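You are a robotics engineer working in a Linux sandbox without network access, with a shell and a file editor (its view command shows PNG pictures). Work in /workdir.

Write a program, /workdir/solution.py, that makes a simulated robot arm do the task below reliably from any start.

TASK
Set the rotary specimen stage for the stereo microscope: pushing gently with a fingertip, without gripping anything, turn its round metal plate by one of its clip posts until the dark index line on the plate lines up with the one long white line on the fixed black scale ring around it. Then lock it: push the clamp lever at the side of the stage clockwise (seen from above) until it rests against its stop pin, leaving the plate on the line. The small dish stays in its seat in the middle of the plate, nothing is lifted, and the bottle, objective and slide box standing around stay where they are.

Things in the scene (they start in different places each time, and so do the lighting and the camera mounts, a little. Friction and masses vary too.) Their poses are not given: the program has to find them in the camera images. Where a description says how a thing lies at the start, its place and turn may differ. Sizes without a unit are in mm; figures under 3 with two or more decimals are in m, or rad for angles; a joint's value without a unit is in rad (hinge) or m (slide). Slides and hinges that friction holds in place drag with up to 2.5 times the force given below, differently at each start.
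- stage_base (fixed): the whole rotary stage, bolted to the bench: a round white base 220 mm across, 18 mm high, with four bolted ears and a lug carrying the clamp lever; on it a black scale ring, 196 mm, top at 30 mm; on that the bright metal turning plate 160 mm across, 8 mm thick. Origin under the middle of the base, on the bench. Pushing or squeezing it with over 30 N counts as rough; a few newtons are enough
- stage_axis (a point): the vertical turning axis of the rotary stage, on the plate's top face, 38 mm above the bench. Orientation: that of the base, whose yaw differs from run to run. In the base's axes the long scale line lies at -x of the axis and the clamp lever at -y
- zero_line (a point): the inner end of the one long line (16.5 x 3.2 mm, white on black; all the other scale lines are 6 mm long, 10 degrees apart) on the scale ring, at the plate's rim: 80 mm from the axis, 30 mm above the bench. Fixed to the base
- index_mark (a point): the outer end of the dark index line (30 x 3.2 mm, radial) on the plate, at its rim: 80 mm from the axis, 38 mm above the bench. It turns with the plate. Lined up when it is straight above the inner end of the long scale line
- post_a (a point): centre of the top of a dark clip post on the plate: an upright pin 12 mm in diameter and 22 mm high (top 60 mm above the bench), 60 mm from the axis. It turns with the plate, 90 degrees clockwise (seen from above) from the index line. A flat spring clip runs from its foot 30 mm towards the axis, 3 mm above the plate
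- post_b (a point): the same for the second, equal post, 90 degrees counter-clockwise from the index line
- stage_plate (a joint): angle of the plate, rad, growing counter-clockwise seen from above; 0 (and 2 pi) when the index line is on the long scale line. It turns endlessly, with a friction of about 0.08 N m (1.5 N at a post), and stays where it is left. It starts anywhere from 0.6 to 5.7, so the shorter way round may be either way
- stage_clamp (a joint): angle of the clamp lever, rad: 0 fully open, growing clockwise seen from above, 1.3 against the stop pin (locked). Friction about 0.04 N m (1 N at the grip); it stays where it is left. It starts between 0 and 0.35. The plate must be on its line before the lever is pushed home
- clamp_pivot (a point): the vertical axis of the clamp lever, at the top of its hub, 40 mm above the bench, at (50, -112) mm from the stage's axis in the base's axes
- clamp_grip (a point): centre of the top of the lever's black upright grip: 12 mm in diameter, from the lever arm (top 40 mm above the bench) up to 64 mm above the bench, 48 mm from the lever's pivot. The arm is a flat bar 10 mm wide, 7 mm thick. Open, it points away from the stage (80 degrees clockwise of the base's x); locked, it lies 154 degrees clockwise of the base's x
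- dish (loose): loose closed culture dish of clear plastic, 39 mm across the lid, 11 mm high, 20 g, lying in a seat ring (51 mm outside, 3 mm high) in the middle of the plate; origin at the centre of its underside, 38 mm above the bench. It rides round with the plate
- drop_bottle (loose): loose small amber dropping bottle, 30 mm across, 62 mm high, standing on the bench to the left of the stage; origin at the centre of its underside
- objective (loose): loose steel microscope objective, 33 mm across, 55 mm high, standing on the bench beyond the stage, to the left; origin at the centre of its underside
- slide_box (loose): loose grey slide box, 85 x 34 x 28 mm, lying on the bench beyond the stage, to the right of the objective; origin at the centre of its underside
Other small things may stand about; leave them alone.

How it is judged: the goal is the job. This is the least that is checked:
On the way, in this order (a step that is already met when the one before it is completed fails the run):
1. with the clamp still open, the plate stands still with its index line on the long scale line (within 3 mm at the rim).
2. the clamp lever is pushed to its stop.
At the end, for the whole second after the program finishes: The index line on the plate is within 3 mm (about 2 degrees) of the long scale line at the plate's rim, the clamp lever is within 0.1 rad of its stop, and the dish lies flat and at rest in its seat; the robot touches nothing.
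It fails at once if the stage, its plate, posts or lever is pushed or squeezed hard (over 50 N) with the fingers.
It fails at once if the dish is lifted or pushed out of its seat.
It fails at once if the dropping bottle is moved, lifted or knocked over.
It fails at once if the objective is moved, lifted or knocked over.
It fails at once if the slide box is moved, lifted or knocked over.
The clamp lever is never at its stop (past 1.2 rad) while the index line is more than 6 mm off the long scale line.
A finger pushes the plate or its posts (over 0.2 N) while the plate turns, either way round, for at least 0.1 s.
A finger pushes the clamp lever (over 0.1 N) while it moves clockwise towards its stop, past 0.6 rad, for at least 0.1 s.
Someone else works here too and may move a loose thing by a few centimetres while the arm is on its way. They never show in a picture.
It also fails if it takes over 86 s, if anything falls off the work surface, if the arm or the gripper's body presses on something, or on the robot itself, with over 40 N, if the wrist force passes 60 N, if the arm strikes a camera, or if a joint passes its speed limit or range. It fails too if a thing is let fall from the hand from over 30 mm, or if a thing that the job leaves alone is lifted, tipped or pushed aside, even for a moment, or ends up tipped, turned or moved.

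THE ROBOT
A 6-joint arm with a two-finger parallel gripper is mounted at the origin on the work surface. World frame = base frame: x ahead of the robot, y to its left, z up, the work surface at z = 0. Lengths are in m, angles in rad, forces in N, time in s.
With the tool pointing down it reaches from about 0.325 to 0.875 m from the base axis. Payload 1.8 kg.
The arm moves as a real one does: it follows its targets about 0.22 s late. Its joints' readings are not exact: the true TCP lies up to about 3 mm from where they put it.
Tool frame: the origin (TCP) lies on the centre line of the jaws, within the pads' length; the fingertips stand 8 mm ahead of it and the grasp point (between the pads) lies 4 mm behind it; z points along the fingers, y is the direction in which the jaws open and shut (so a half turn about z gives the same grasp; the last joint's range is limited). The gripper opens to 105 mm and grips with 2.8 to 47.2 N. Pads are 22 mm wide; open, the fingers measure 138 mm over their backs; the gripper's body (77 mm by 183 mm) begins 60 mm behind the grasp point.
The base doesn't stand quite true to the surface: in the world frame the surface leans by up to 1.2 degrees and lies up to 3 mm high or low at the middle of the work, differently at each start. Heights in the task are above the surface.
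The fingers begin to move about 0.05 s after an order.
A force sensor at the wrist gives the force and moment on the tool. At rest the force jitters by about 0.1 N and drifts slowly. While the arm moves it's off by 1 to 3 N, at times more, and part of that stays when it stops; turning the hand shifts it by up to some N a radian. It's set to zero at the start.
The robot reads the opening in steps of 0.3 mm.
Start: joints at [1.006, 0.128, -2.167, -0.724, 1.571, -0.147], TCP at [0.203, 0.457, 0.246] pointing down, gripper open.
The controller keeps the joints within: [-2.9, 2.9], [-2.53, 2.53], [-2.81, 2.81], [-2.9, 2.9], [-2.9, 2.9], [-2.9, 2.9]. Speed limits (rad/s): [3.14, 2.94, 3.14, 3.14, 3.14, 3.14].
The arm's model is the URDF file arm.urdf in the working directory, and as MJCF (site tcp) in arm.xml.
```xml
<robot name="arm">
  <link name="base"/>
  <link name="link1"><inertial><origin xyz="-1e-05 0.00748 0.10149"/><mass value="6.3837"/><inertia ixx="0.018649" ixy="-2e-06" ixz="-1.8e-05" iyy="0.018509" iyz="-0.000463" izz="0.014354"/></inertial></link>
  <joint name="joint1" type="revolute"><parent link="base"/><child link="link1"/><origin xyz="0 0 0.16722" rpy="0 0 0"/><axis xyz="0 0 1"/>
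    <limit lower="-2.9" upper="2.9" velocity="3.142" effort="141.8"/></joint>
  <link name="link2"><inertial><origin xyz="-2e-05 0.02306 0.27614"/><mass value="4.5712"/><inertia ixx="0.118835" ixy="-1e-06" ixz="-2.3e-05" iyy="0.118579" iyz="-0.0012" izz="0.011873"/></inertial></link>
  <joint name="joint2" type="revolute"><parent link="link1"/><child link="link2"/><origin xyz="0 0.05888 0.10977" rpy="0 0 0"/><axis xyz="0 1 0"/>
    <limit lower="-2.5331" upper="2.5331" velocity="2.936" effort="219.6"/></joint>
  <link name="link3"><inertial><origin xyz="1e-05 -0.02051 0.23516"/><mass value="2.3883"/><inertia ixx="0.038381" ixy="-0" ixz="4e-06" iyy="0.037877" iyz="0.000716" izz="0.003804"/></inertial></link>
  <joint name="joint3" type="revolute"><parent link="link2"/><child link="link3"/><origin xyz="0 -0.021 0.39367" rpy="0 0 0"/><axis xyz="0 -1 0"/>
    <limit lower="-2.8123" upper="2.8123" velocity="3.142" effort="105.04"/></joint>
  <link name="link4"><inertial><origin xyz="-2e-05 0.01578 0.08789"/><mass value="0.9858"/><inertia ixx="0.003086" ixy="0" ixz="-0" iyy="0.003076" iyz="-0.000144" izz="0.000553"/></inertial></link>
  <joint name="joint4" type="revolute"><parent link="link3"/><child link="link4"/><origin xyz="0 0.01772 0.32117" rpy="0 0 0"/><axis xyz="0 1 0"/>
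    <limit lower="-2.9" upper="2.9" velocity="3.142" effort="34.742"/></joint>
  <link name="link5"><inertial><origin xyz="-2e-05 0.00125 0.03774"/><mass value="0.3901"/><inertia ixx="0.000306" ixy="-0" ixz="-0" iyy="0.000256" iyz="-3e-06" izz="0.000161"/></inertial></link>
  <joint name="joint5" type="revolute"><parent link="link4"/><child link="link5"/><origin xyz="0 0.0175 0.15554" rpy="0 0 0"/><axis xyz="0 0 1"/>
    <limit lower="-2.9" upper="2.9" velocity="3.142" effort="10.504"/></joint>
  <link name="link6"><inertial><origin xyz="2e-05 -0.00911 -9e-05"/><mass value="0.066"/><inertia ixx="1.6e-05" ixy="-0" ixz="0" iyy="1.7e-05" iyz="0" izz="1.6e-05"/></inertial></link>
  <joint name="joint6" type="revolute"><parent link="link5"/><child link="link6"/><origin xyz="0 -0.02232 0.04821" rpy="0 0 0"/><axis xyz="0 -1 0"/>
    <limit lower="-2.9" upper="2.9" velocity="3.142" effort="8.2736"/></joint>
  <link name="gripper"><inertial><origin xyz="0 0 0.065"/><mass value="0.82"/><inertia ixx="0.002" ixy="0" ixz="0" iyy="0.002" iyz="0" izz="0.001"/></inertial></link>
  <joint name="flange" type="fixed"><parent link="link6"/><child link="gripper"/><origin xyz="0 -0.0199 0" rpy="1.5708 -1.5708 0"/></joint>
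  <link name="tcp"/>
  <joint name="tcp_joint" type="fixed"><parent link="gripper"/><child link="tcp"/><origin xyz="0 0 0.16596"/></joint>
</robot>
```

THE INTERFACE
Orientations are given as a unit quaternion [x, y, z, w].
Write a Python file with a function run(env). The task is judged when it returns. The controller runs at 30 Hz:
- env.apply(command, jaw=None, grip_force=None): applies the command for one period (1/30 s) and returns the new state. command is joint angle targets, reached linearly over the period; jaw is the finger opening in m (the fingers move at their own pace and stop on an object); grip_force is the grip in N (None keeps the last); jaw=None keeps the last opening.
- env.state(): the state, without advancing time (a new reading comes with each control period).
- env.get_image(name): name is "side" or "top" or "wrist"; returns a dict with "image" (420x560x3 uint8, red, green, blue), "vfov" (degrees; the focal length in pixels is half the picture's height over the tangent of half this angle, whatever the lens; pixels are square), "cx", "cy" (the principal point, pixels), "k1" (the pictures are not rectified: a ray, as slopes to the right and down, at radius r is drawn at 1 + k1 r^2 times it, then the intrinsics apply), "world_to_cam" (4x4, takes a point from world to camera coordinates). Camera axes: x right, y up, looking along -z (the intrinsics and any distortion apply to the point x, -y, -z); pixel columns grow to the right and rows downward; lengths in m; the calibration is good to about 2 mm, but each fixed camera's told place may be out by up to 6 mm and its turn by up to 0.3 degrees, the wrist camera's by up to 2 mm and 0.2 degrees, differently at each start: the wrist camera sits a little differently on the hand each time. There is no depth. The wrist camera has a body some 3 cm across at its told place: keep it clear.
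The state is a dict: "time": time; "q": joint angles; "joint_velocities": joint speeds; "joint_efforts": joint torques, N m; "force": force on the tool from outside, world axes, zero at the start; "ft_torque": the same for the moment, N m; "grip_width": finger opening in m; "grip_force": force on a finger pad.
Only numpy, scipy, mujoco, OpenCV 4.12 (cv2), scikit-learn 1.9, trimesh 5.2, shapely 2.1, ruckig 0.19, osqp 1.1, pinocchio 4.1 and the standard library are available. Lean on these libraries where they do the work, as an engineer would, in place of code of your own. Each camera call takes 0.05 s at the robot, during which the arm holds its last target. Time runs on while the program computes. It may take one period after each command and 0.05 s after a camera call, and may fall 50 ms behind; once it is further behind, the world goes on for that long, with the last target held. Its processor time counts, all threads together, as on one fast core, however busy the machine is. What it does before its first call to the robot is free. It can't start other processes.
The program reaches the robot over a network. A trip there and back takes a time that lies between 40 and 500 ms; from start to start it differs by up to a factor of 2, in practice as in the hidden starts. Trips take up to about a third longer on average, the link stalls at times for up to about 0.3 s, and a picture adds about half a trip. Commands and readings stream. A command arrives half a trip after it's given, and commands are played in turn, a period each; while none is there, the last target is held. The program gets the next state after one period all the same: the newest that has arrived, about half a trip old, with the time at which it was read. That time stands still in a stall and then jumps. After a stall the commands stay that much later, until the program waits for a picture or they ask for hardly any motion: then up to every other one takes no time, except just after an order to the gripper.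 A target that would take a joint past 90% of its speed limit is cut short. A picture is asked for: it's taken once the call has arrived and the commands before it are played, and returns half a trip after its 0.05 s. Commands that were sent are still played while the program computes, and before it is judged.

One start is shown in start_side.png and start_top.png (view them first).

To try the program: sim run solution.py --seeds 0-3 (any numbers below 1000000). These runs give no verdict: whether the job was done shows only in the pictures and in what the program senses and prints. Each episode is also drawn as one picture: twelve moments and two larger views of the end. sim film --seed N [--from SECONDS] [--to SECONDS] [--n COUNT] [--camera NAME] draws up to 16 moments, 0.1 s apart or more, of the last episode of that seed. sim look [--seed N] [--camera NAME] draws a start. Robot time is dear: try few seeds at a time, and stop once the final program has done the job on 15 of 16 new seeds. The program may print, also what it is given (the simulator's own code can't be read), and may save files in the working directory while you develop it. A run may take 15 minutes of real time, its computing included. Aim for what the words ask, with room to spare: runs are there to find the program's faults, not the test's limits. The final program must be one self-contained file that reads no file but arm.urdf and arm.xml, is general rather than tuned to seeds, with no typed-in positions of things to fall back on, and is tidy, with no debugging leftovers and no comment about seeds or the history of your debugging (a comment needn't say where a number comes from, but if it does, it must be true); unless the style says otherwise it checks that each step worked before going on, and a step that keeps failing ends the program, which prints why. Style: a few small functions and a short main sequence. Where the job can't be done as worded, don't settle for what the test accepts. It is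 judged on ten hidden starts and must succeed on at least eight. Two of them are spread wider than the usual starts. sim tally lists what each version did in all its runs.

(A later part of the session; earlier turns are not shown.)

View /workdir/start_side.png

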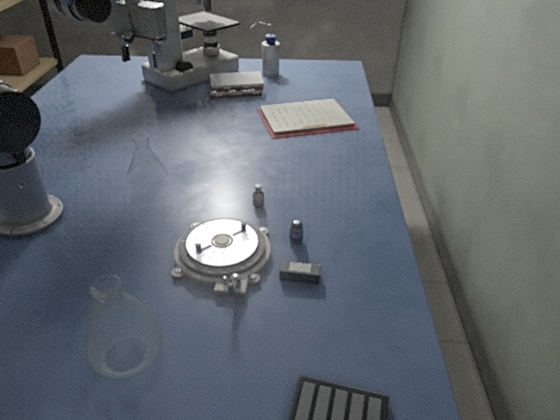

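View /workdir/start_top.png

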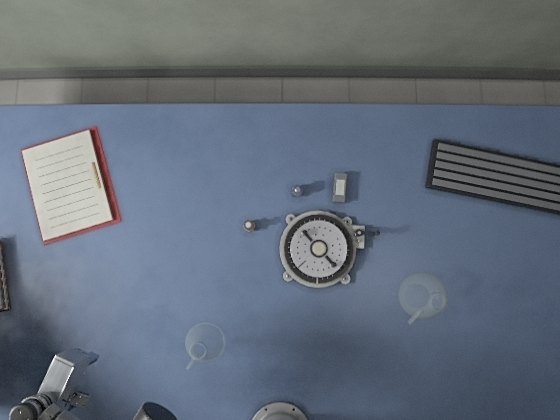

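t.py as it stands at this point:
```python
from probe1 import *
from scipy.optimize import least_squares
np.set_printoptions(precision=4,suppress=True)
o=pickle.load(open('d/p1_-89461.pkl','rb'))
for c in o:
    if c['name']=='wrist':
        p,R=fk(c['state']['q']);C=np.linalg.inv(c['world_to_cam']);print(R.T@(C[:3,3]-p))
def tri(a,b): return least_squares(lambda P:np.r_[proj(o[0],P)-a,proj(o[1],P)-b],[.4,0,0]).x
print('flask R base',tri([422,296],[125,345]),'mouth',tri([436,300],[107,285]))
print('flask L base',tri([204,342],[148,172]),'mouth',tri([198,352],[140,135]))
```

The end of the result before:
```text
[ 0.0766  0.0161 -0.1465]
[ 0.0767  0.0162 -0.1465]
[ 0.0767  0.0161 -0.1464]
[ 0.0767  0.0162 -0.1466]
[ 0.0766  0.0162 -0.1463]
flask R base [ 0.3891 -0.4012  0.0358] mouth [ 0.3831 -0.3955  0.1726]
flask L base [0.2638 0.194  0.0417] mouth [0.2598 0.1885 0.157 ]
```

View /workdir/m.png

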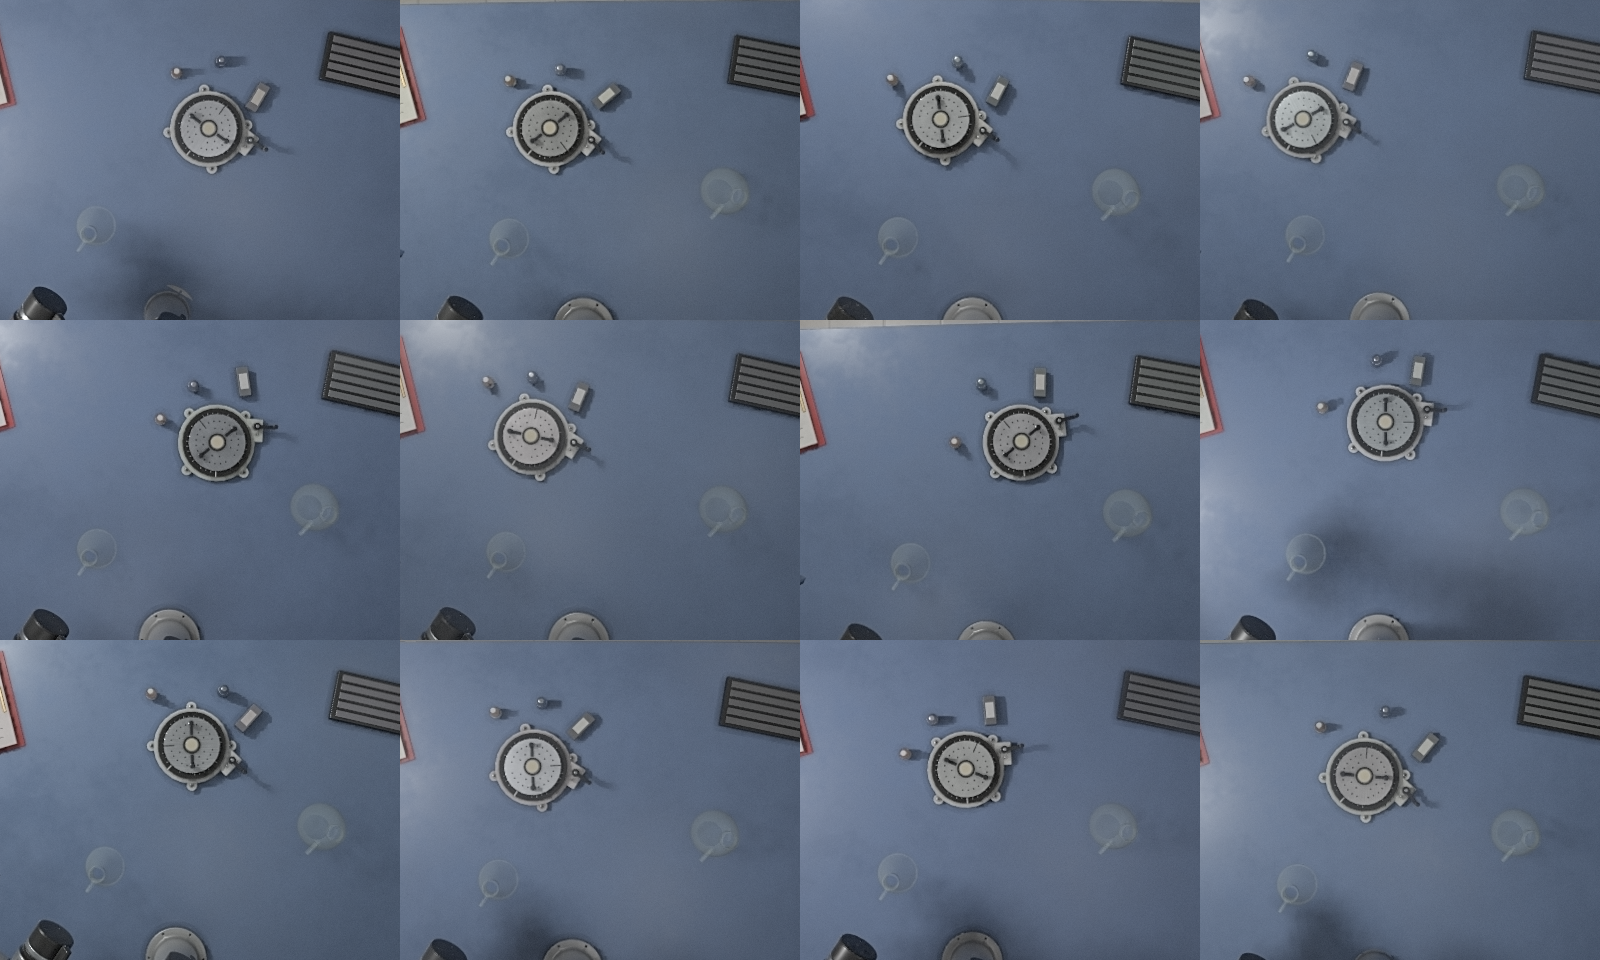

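```bash
cd /workdir; cat > solution.py <<'E'
"""Turn the rotary stage's plate onto its zero line, then lock the clamp lever.

The top camera finds the stage and the wrist camera measures it. The back of the
shut fingers pushes a clip post, and then the lever's grip, round their axes.
Units are m, rad, N and s; angles grow counter-clockwise, except the lever's.
"""
from dataclasses import dataclass

import cv2
import mujoco
import numpy as np
from scipy.ndimage import gaussian_filter1d
from scipy.optimize import least_squares
from scipy.spatial.transform import Rotation

# The stage: heights above the bench, radii from its axis.
PLATE_Z, PLATE_R = 0.038, 0.080
RING_Z, RING_R = 0.030, 0.098
SEAT_Z, SEAT_R = 0.041, 0.0255
BASE_R = 0.110
POST_ORBIT, PIN_R = 0.060, 0.006
PIVOT = np.array([0.050, -0.112, 0.0])
LEVER_Z, GRIP_TOP, GRIP_ORBIT = 0.0365, 0.064, 0.048
LEVER_OPEN, LEVER_STOP = np.radians(-80), 1.3

# The hand.
RATE = 30
TIP_AHEAD, FINGER_BACK, PAD_HALF = 0.008, 0.016, 0.011
WRIST_RANGE = 2.85
POST_PUSH_Z, GRIP_PUSH_Z = 0.049, 0.052    # heights of the fingertips
HOVER_Z, VIEW_Z = 0.085, 0.245
LANDING_GAP = 0.008                        # between finger and pin, going down

# Limits on the work.
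PLATE_AIM, PLATE_OK = 0.0004 / PLATE_R, 0.0012 / PLATE_R
LEVER_OK = 0.07
STOP_FORCE, BLOCKED_FORCE = 3.0, 15.0
TRIES, LAST_TRY_TIME = 3, 62.0

UP = np.array([0.0, 0.0, 1.0])


class Failure(Exception):
    """A step did not work; the message says why."""


@dataclass
class Stage:
    origin: np.ndarray    # under the axis, on the bench
    yaw: float            # of the base
    plate: float          # index line from the zero line, -pi..pi

    @property
    def pivot(self):
        return self.origin + Rotation.from_euler("z", self.yaw).apply(PIVOT)


def wrap(angle):
    return (angle + np.pi) % (2 * np.pi) - np.pi


def polar(angle, radius, across=0.0, z=0.0):
    """Points `radius` along the bearing `angle` and `across` to its left."""
    c, s = np.cos(angle), np.sin(angle)
    parts = np.broadcast_arrays(radius * c - across * s, radius * s + across * c, z)
    return np.stack(parts, axis=-1)


# ---------------------------------------------------------------- vision

class Picture:
    """A camera picture whose brightness can be read at world points."""

    def __init__(self, shot):
        self.shot = shot
        self.grey = shot["image"].max(axis=2).astype(np.float32)
        self.eye = np.linalg.inv(shot["world_to_cam"])[:3, 3]

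    def pixels(self, points):
        shot = self.shot
        local = points @ shot["world_to_cam"][:3, :3].T + shot["world_to_cam"][:3, 3]
        slope = local[..., :2] * [1, -1] / -local[..., 2:]
        slope *= 1 + shot["k1"] * (slope ** 2).sum(axis=-1, keepdims=True)
        focal = len(self.grey) / 2 / np.tan(np.radians(shot["vfov"]) / 2)
        return slope * focal + [shot["cx"], shot["cy"]]

    def hide_below(self, point):
        self.grey[int(self.pixels(point)[1]):] = np.nan

    def at(self, points):
        """Brightness at a 2-D grid of points; NaN where they are out of sight."""
        return cv2.remap(self.grey, self.pixels(points).astype(np.float32), None,
                         cv2.INTER_LINEAR, borderValue=np.nan)


def find_ring(picture, around, reach):
    """Rough stage origin: the best dark ring between a bright plate and base."""
    cell = 0.002
    half = round(BASE_R / cell)
    span = half + round(reach / cell)
    offsets = np.dstack([*np.mgrid[-span:span + 1, -span:span + 1] * cell,
                         np.zeros((2 * span + 1,) * 2)])
    plan = picture.at(around + offsets + RING_Z * UP)
    plan = np.nan_to_num(plan, nan=np.nanmean(plan))
    radius = np.hypot(*np.mgrid[-half:half + 1, -half:half + 1]) * cell
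    pattern = np.float32((radius < PLATE_R) | (radius > RING_R))
    mask = np.float32((radius > POST_ORBIT + PIN_R) & (radius < BASE_R))
    match = cv2.matchTemplate(plan, pattern, cv2.TM_CCOEFF_NORMED, mask=mask)
    match[~(match <= 1)] = 0
    row, column = np.unravel_index(match.argmax(), match.shape)
    if match[row, column] < 0.45:
        raise Failure("the stage's scale ring is not in the picture")
    return around + offsets[row + half, column + half]


def circle_edge(picture, origin, radius, z, sign):
    """Points near a circle where it gets brighter (sign 1) or darker outwards."""
    rays = polar(np.radians(np.arange(0, 360, 2))[:, None],
                 radius + np.linspace(-0.006, 0.006, 61), z=z) + origin
    rise = sign * gaussian_filter1d(picture.at(rays), 3, order=1, mode="nearest")
    clear = rise.max(axis=1) > 1.0
    return rays[clear, rise[clear].argmax(axis=1)]


def fit_origin(picture, origin):
    """Refine the stage's origin, height included, on three of its round edges."""
    circles = [(SEAT_R, SEAT_Z, 1), (PLATE_R, PLATE_Z, -1), (RING_R, RING_Z, 1)]

    def misfit(guess, sights):
        errors = []
        for sight, (radius, z, _) in zip(sights, circles):
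            hit = picture.eye + sight * (guess[2] + z - picture.eye[2]) / sight[:, 2:]
            errors.append(np.hypot(*(hit - guess)[:, :2].T) - radius)
        return np.concatenate(errors)

    for _ in range(2):
        sights = [circle_edge(picture, origin, *c) - picture.eye for c in circles]
        if sum(map(len, sights)) < 100:
            raise Failure("too little of the stage is in sight")
        fit = least_squares(misfit, origin, loss="cauchy", f_scale=0.0005,
                            x_scale=0.001, gtol=None, args=(sights,))
        origin = fit.x
    if np.median(abs(fit.fun)) > 0.001:
        raise Failure("the edges in the picture do not fit the stage")
    return origin


def find_line(picture, name, centre, bearings, radii, z, flank, sign):
    """Bearing of a radial line, brighter (sign 1) or darker than both its flanks."""
    def strip(across):
        return sign * picture.at(centre + polar(bearings[:, None], radii, across, z))

    middle = (strip(-flank / 4) + strip(0.0) + strip(flank / 4)) / 3
    ridge = np.nan_to_num(middle - np.maximum(strip(-flank), strip(flank)))
    score = np.quantile(ridge, 0.3, axis=1)
    best = score.argmax()
    if score[best] < 8:
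        raise Failure(f"the {name} cannot be made out")
    turn = wrap(bearings - bearings[best])
    weight = np.maximum(score - score[best] / 2, 0) * (abs(turn) < flank / radii.mean())
    return bearings[best] + np.average(turn, weights=weight)


def measure_stage(picture, origin):
    origin = fit_origin(picture, origin)
    circle = np.radians(np.arange(0, 360, 0.25))
    zero = find_line(picture, "long scale line", origin, circle,
                     np.linspace(0.088, 0.095, 8), RING_Z, 0.004, 1)
    index = find_line(picture, "index line", origin, circle,
                      np.linspace(0.054, 0.077, 24), PLATE_Z, 0.004, -1)
    return Stage(origin, wrap(zero - np.pi), wrap(index - zero))


def measure_lever(picture, stage):
    """The lever's joint angle, from its arm and its upright grip."""
    radii = np.r_[np.linspace(0.020, GRIP_ORBIT, 15), np.full(10, GRIP_ORBIT)]
    z = np.r_[np.full(15, LEVER_Z), np.linspace(LEVER_Z, GRIP_TOP, 10)]
    opened = stage.yaw + LEVER_OPEN
    bearings = opened - np.arange(-0.3, LEVER_STOP + 0.3, 0.005)
    return opened - find_line(picture, "clamp lever", stage.pivot, bearings,
                              radii, z, 0.009, -1)


# ---------------------------------------------------------------- motion

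class Arm:
    """Moves the shut fingers, pointing down. A pose is the tips' x, y, z and yaw."""

    def __init__(self, env):
        self.env = env
        self.model = mujoco.MjModel.from_xml_path("arm.xml")
        self.data = mujoco.MjData(self.model)
        self.state = env.state()
        self.q = np.array(self.state["q"])
        tip, axes = self.forward(self.q)
        self.pose = np.r_[tip, np.arctan2(axes[1, 0], axes[0, 0])]

    def forward(self, q):
        self.data.qpos[:] = q
        mujoco.mj_kinematics(self.model, self.data)
        mujoco.mj_comPos(self.model, self.data)
        site = self.data.site("tcp")
        axes = site.xmat.reshape(3, 3).copy()
        return site.xpos + TIP_AHEAD * axes[:, 2], axes

    def command(self, pose):
        goal = Rotation.from_euler("xz", [np.pi, pose[3]]).as_matrix()
        jacobian = np.zeros((6, 6))
        for _ in range(3):
            tip, axes = self.forward(self.q)
            mujoco.mj_jac(self.model, self.data, jacobian[:3], jacobian[3:], tip,
                          self.model.body("gripper").id)
            error = np.r_[pose[:3] - tip, Rotation.from_matrix(goal @ axes.T).as_rotvec()]
            self.q = self.q + np.linalg.solve(jacobian, error)
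        self.q[5] = np.clip(self.q[5], -WRIST_RANGE, WRIST_RANGE)
        self.pose = pose
        self.state = self.env.apply(self.q, jaw=0.0, grip_force=10.0)

    def follow(self, path, start, end, seconds, limit=BLOCKED_FORCE):
        """Run smoothly along path(start)..path(end); back away if it is blocked."""
        t = np.linspace(0, 1, int(seconds * RATE) + 2)[1:]
        values = start + np.multiply.outer(t * t * (3 - 2 * t), end - start)
        rest = self.state["force"]
        for count, value in enumerate(values):
            self.command(path(value))
            if np.linalg.norm(self.state["force"] - rest) > limit:
                for earlier in values[count::-1][:RATE]:
                    self.command(path(earlier))
                raise Failure("the hand ran into something")

    def move(self, pose, speed=0.25, limit=BLOCKED_FORCE):
        change = pose - self.pose
        seconds = 0.4 + max(np.linalg.norm(change[:3]) / speed, abs(change[3]) / 1.2)
        self.follow(np.array, self.pose, pose, seconds, limit)

    def rise(self, z):
        self.move(np.r_[self.pose[:2], max(z, self.pose[2]), self.pose[3]], limit=np.inf)

    def hold(self, seconds):
        """Stand still; returns the mean force over the last few readings."""
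        forces = []
        for _ in range(round(seconds * RATE)):
            self.command(self.pose)
            forces.append(self.state["force"])
        return np.mean(forces[-4:], axis=0)

    def look(self):
        """A wrist picture taken at rest, with the fingers blanked out."""
        self.hold(0.5)
        picture = Picture(self.env.get_image("wrist"))
        tip, axes = self.forward(self.q)
        picture.hide_below(tip + (PAD_HALF + 0.003) * axes[:, 0])
        return picture


def push_path(centre, orbit, z, side, heading):
    """Poses that hold a finger's back against a pin, by the pin's bearing.

    The pin circles `centre`, counter-clockwise if side is 1. The camera stays on
    the inside. `heading` is near the hand's yaw and picks which turn it is on.
    """
    def path(bearing, gap=0.0):
        tip = centre + polar(bearing, orbit, -side * (FINGER_BACK + PIN_R + gap), z)
        return np.r_[tip, heading + wrap(bearing + np.pi - heading)]
    return path


def land(arm, stage, pose):
    """Bring the fingertips to a pose from straight above."""
    arm.move(np.r_[pose[:2], stage.origin[2] + HOVER_Z, pose[3]])
    arm.hold(0.2)
    arm.move(pose, speed=0.035)


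def overview(arm, origin, yaw):
    """A wrist picture of the whole stage and its lever."""
    arm.rise(origin[2] + HOVER_Z)
    arm.move(np.r_[origin + polar(yaw, -0.030, -0.015, VIEW_Z), yaw])
    return arm.look()


# ---------------------------------------------------------------- the job

def find_stage(arm):
    ahead = np.array([0.6, 0.0, 0.0])    # the middle of the arm's reach
    origin = find_ring(Picture(arm.env.get_image("top")), ahead, 0.4)
    picture = overview(arm, origin, 0.0)
    return measure_stage(picture, find_ring(picture, origin, 0.04))


def turn_plate(arm, stage):
    """Push a post the shorter way, and creep up on the line, looking at each step."""
    side = -np.sign(stage.plate)
    path = push_path(stage.origin, POST_ORBIT, POST_PUSH_Z, side, stage.yaw)
    goal = stage.yaw - side * np.pi / 2
    start = goal + stage.plate - side * LANDING_GAP / POST_ORBIT
    bearing = goal - side * 0.10
    land(arm, stage, path(start))
    arm.follow(path, start, bearing, 0.8 + abs(bearing - start) / 0.45)
    for _ in range(8):
        left = -side * measure_stage(arm.look(), stage.origin).plate
        if left < PLATE_AIM:
            break
        if side * (bearing - goal) + left > 0.2:
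            raise Failure("the plate does not follow the finger")
        step = side * (0.8 * left if left > 0.04 else left)
        arm.follow(path, bearing, bearing + step, 0.6)
        bearing += step
    arm.move(path(bearing, LANDING_GAP))


def push_lever(arm, stage):
    """Sweep the lever nearly home, then step on until its stop is felt."""
    around = push_path(stage.pivot, GRIP_ORBIT, GRIP_PUSH_Z, -1, stage.yaw + np.pi / 3)

    def path(angle, gap=0.0):
        return around(stage.yaw + LEVER_OPEN - angle, gap)

    start, angle, step = -LANDING_GAP / GRIP_ORBIT, LEVER_STOP - 0.12, 0.015
    land(arm, stage, path(start))
    arm.follow(path, start, angle, 3.0)
    sliding = arm.hold(0.9)
    for angle in np.arange(angle + step, LEVER_STOP + 0.2, step):
        arm.command(path(angle))
        against = polar(stage.yaw + LEVER_OPEN - angle, 0.0, 1.0)
        if (arm.hold(0.6) - sliding) @ against > STOP_FORCE:
            arm.move(path(angle, LANDING_GAP))
            return
    arm.move(path(angle, LANDING_GAP))
    raise Failure("the lever's stop was not felt")


def plate_fault(picture, stage):
    if abs(stage.plate) > PLATE_OK:
        return f"the index line is {stage.plate * PLATE_R * 1000:.1f} mm off the long line"


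def lever_fault(picture, stage):
    angle = measure_lever(picture, stage)
    if angle < LEVER_STOP - LEVER_OK:
        return f"the lever stands at {angle:.2f} rad, short of its stop"


def achieve(arm, stage, action, find_fault):
    """Repeat an action until a picture from above shows that it has worked."""
    for _ in range(TRIES):
        try:
            action(arm, stage)
        except Failure as failure:
            print(f"{action.__name__}: {failure}")
        picture = overview(arm, stage.origin, stage.yaw)
        stage = measure_stage(picture, stage.origin)
        fault = find_fault(picture, stage)
        if not fault:
            return stage
        if arm.state["time"] > LAST_TRY_TIME:
            break
    raise Failure(fault)


def run(env):
    cv2.setNumThreads(1)
    arm = Arm(env)
    try:
        stage = find_stage(arm)
        stage = achieve(arm, stage, turn_plate, plate_fault)
        stage = achieve(arm, stage, push_lever, lever_fault)
        if fault := plate_fault(None, stage):
            raise Failure(fault)
        print(f"Locked, with the index line {abs(stage.plate) * PLATE_R * 1000:.1f} mm off.")
    except Failure as failure:
        print(f"Gave up: {failure}.")
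E
cat > t.py <<'E'
from solution import *
import pickle,glob,time,probe1
np.set_printoptions(precision=4,suppress=True)
for f in ['d/p1_-89461.pkl','d/p1_28504.pkl','d/p1_-131443.pkl']:
    o=pickle.load(open(f,'rb')); t=time.time()
    org=find_ring(Picture(o[0]),np.array([.6,0,0]),.4); print(org,time.time()-t)
    for k in (2,3,4,5):
        p=Picture(o[k]); p.grey[258:]=np.nan; t=time.time()
        try:
            s=measure_stage(p,find_ring(p,org,.04)); print(k,s,time.time()-t)
            print('   lever',measure_lever(p,s))
        except Failure as e: print(k,e)
E
python t.py
```

```text
[ 0.538 -0.09   0.   ] 0.06667256355285645
2 Stage(origin=array([ 0.5336, -0.0948,  0.0002]), yaw=np.float64(-0.23447669792953496), plate=np.float64(-1.5429269905546508)) 0.03762197494506836
   lever 0.29390247189333385
3 Stage(origin=array([ 0.5337, -0.0949,  0.0004]), yaw=np.float64(-0.2330726393374256), plate=np.float64(-1.5450437809054205)) 0.03577470779418945
   lever 0.3049158182454088
4 Stage(origin=array([ 0.5352, -0.096 , -0.    ]), yaw=np.float64(-0.23308839502243917), plate=np.float64(-1.5497127055669089)) 0.03304934501647949
4 the clamp lever cannot be made out
5 the index line cannot be made out
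[0.504 0.028 0.   ] 0.05602121353149414
2 Stage(origin=array([0.5075, 0.0173, 0.0004]), yaw=np.float64(0.46553717519581506), plate=np.float64(2.1886940110941655)) 0.03279685974121094
2 the clamp lever cannot be made out
3 Stage(origin=array([0.5077, 0.0172, 0.0007]), yaw=np.float64(0.4642391863350914), plate=np.float64(2.1902673249469746)) 0.03452587127685547
3 the clamp lever cannot be made out
4 Stage(origin=array([0.5075, 0.0149, 0.0004]), yaw=np.float64(0.4681421787440594), plate=np.float64(2.186453436195375)) 0.03268694877624512
4 the clamp lever cannot be made out
5 the stage's scale ring is not in the picture
[ 0.556 -0.132  0.   ] 0.05330348014831543
2 Stage(origin=array([ 0.548 , -0.1365, -0.0054]), yaw=np.float64(-0.9650376568203121), plate=np.float64(-2.6340802898357794)) 0.0341644287109375
2 the clamp lever cannot be made out
3 Stage(origin=array([ 0.5482, -0.1365, -0.005 ]), yaw=np.float64(-0.9644704205645538), plate=np.float64(-2.6366756604015666)) 0.03385162353515625
3 the clamp lever cannot be made out
4 Stage(origin=array([ 0.5506, -0.1371, -0.0055]), yaw=np.float64(-0.9646636839931588), plate=np.float64(-2.6367138880204184)) 0.03311657905578613
4 the clamp lever cannot be made out
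5 the long scale line cannot be made out
```

```bash
cd /workdir; cat > dbg_tail.py <<'E'

import pickle as _p
_run=run; _ms=measure_stage; _ml=measure_lever; _hold=Arm.hold; _L={'img':[],'st':[],'ms':[]}
def measure_stage(p,o):
    _L['ms'].append((p.shot,p.grey,o))
    s=_ms(p,o); print('t=%.1f'%_L['st'][-1][0],'org',np.round(s.origin*1e3,1),'yaw %.3f plate %.4f (%.2f mm)'%(s.yaw,s.plate,s.plate*80),'F',np.round(_L['st'][-1][2],1))
    try: print('      lever %.3f'%_ml(p,s))
    except Failure: pass
    return s
def _h(self,sec):
    f=_hold(self,sec)
    if sec>.55: print('   hold t=%.1f'%self.state['time'],np.round(f,2),'dq',np.round(abs(self.state['q']-self.q).max(),4))
    return f
Arm.hold=_h
class _E:
    def __init__(s,e): s.e=e
    def state(s): return s.e.state()
    def get_image(s,n): return s.e.get_image(n)
    def apply(s,q,**k):
        r=s.e.apply(q,**k); _L['st'].append((r['time'],r['q'],r['force'],q)); return r
def run(env):
    try: _run(_E(env))
    finally:
        _L['top']=env.get_image('top')
        n='d/r_%08d.pkl'%(int(_L['ms'][0][0]['image'].sum())%10**8); print(n); _p.dump(_L,open(n,'wb'))
E
cat solution.py dbg_tail.py > dbg.py; sim run dbg.py --seeds 0-1
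```

```text
seed 0: ran (35.56 s)
  peaks (forces smoothed over 0.04 s; joint_speed as a share of its limit): {'wrist_N': 7.65, 'joint_speed': 0.49}
  printed:
    t=4.0 org [533.5 -94.7   0.6] yaw -0.235 plate -1.5445 (-123.56 mm) F [0.1 0.  0. ]
          lever 0.297
    t=11.8 org [535.3 -96.1   0.6] yaw -0.236 plate -0.1330 (-10.64 mm) F [-1.8  2.3 -1.5]
    t=13.1 org [535.5 -96.    0.6] yaw -0.236 plate -0.0285 (-2.28 mm) F [-2.2  1.3  0.7]
    t=14.3 org [535.6 -96.    0.6] yaw -0.236 plate -0.0012 (-0.10 mm) F [-1.7  1.7  1.1]
    t=17.8 org [533.6 -94.4   0.6] yaw -0.236 plate 0.0000 (0.00 mm) F [ 0.1 -0.4 -0. ]
          lever 0.289
       hold t=25.4 [ 0.72 -1.8  -1.69] dq 0.0022
       hold t=26.1 [-0.93 -3.07  1.15] dq 0.0009
       hold t=26.7 [ 0.23 -2.46  1.32] dq 0.0003
       hold t=27.3 [ 2.17 -1.49  0.65] dq 0.0004
       hold t=28.0 [-1.15 -2.92  0.71] dq 0.0005
       hold t=28.4 [ 0.85 -1.82  1.33] dq 0.0022
       hold t=29.2 [ 2.11 -1.63  0.05] dq 0.0012
       hold t=29.9 [-0.55 -2.51  1.77] dq 0.0004
       hold t=30.5 [ 1.81 -1.73 -1.3 ] dq 0.0004
       hold t=31.1 [-0.12 -7.72 -1.14] dq 0.0009
    t=33.9 org [ 5.337e+02 -9.440e+01  5.000e-01] yaw -0.235 plate -0.0006 (-0.05 mm) F [ 0.8 -0.8  0.7]
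          lever 1.245
    Locked, with the index line 0.0 mm off.
    d/r_77978607.pkl
seed 1: ran (35.63 s)
  peaks (forces smoothed over 0.04 s; joint_speed as a share of its limit): {'wrist_N': 6.58, 'joint_speed': 0.46}
  printed:
    t=3.6 org [5.076e+02 1.730e+01 4.000e-01] yaw 0.464 plate 2.1906 (175.25 mm) F [-0.3  0.1 -0.2]
    t=13.1 org [508.9  17.8   0.6] yaw 0.464 plate 0.1293 (10.35 mm) F [-1.9 -2.3 -2. ]
    t=14.4 org [509.1  17.8   0.6] yaw 0.465 plate 0.0286 (2.29 mm) F [-2.8 -1.3 -2.5]
    t=15.7 org [509.1  17.8   0.6] yaw 0.465 plate -0.0040 (-0.32 mm) F [-2.2 -1.7 -2.4]
    t=19.1 org [5.071e+02 1.660e+01 5.000e-01] yaw 0.465 plate -0.0045 (-0.36 mm) F [-0.2 -0.2 -0.2]
          lever 0.136
       hold t=26.8 [ 0.07 -0.09 -0.1 ] dq 0.0003
       hold t=27.4 [ 1.71 -0.97 -1.53] dq 0.0012
       hold t=28.0 [ 1.06 -1.2  -0.81] dq 0.0004
       hold t=28.7 [ 1.1  -2.6   1.62] dq 0.0007
       hold t=29.3 [ 1.63 -0.17 -0.29] dq 0.0014
       hold t=29.9 [ 2.24 -0.22  1.71] dq 0.0006
       hold t=30.6 [ 3.16 -0.34 -0.46] dq 0.0003
       hold t=31.2 [ 5.96 -2.72 -0.95] dq 0.0012
    t=34.0 org [5.071e+02 1.670e+01 4.000e-01] yaw 0.464 plate -0.0030 (-0.24 mm) F [ 0.1 -0.6 -0.4]
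          lever 1.263
    Locked, with the index line 0.2 mm off.
    d/r_85142537.pkl
seed 0 drawn, picture: /workdir/pics/film_6_0.png
seed 1 drawn, picture: /workdir/pics/film_6_1.png
2 run
```

View /workdir/pics/film_6_0.png

```bash
cd /workdir; cat > v.py <<'E'
import sys,pickle,cv2,numpy as np
rows=[]
for f in sys.argv[1:]:
    L=pickle.load(open(f,'rb')); im=[m[0]['image'][...,::-1] for m in L['ms']]
    t=np.array([s[0] for s in L['st']]);F=np.array([s[2] for s in L['st']]);e=np.array([s[1]-s[3] for s in L['st']])
    P=np.full((420,1680,3),255,np.uint8)
    for y in range(-10,11,2): cv2.line(P,(0,210-y*20),(1680,210-y*20),(220,)*3)
    for x in range(0,int(t[-1]),2): cv2.putText(P,str(x),(int(x/t[-1]*1680),415),0,.4,(0,0,0))
    for k,c in enumerate([(0,0,255),(0,160,0),(255,0,0)]): cv2.polylines(P,[np.c_[t/t[-1]*1680,210-F[:,k]*20].astype(np.int32)],False,c)
    rows+= [np.hstack([im[-3],im[-2],im[-1]]),P]
cv2.imwrite('m.png',np.vstack(rows))
E
python v.py d/r_77978607.pkl d/r_85142537.pkl
```

View /workdir/m.png

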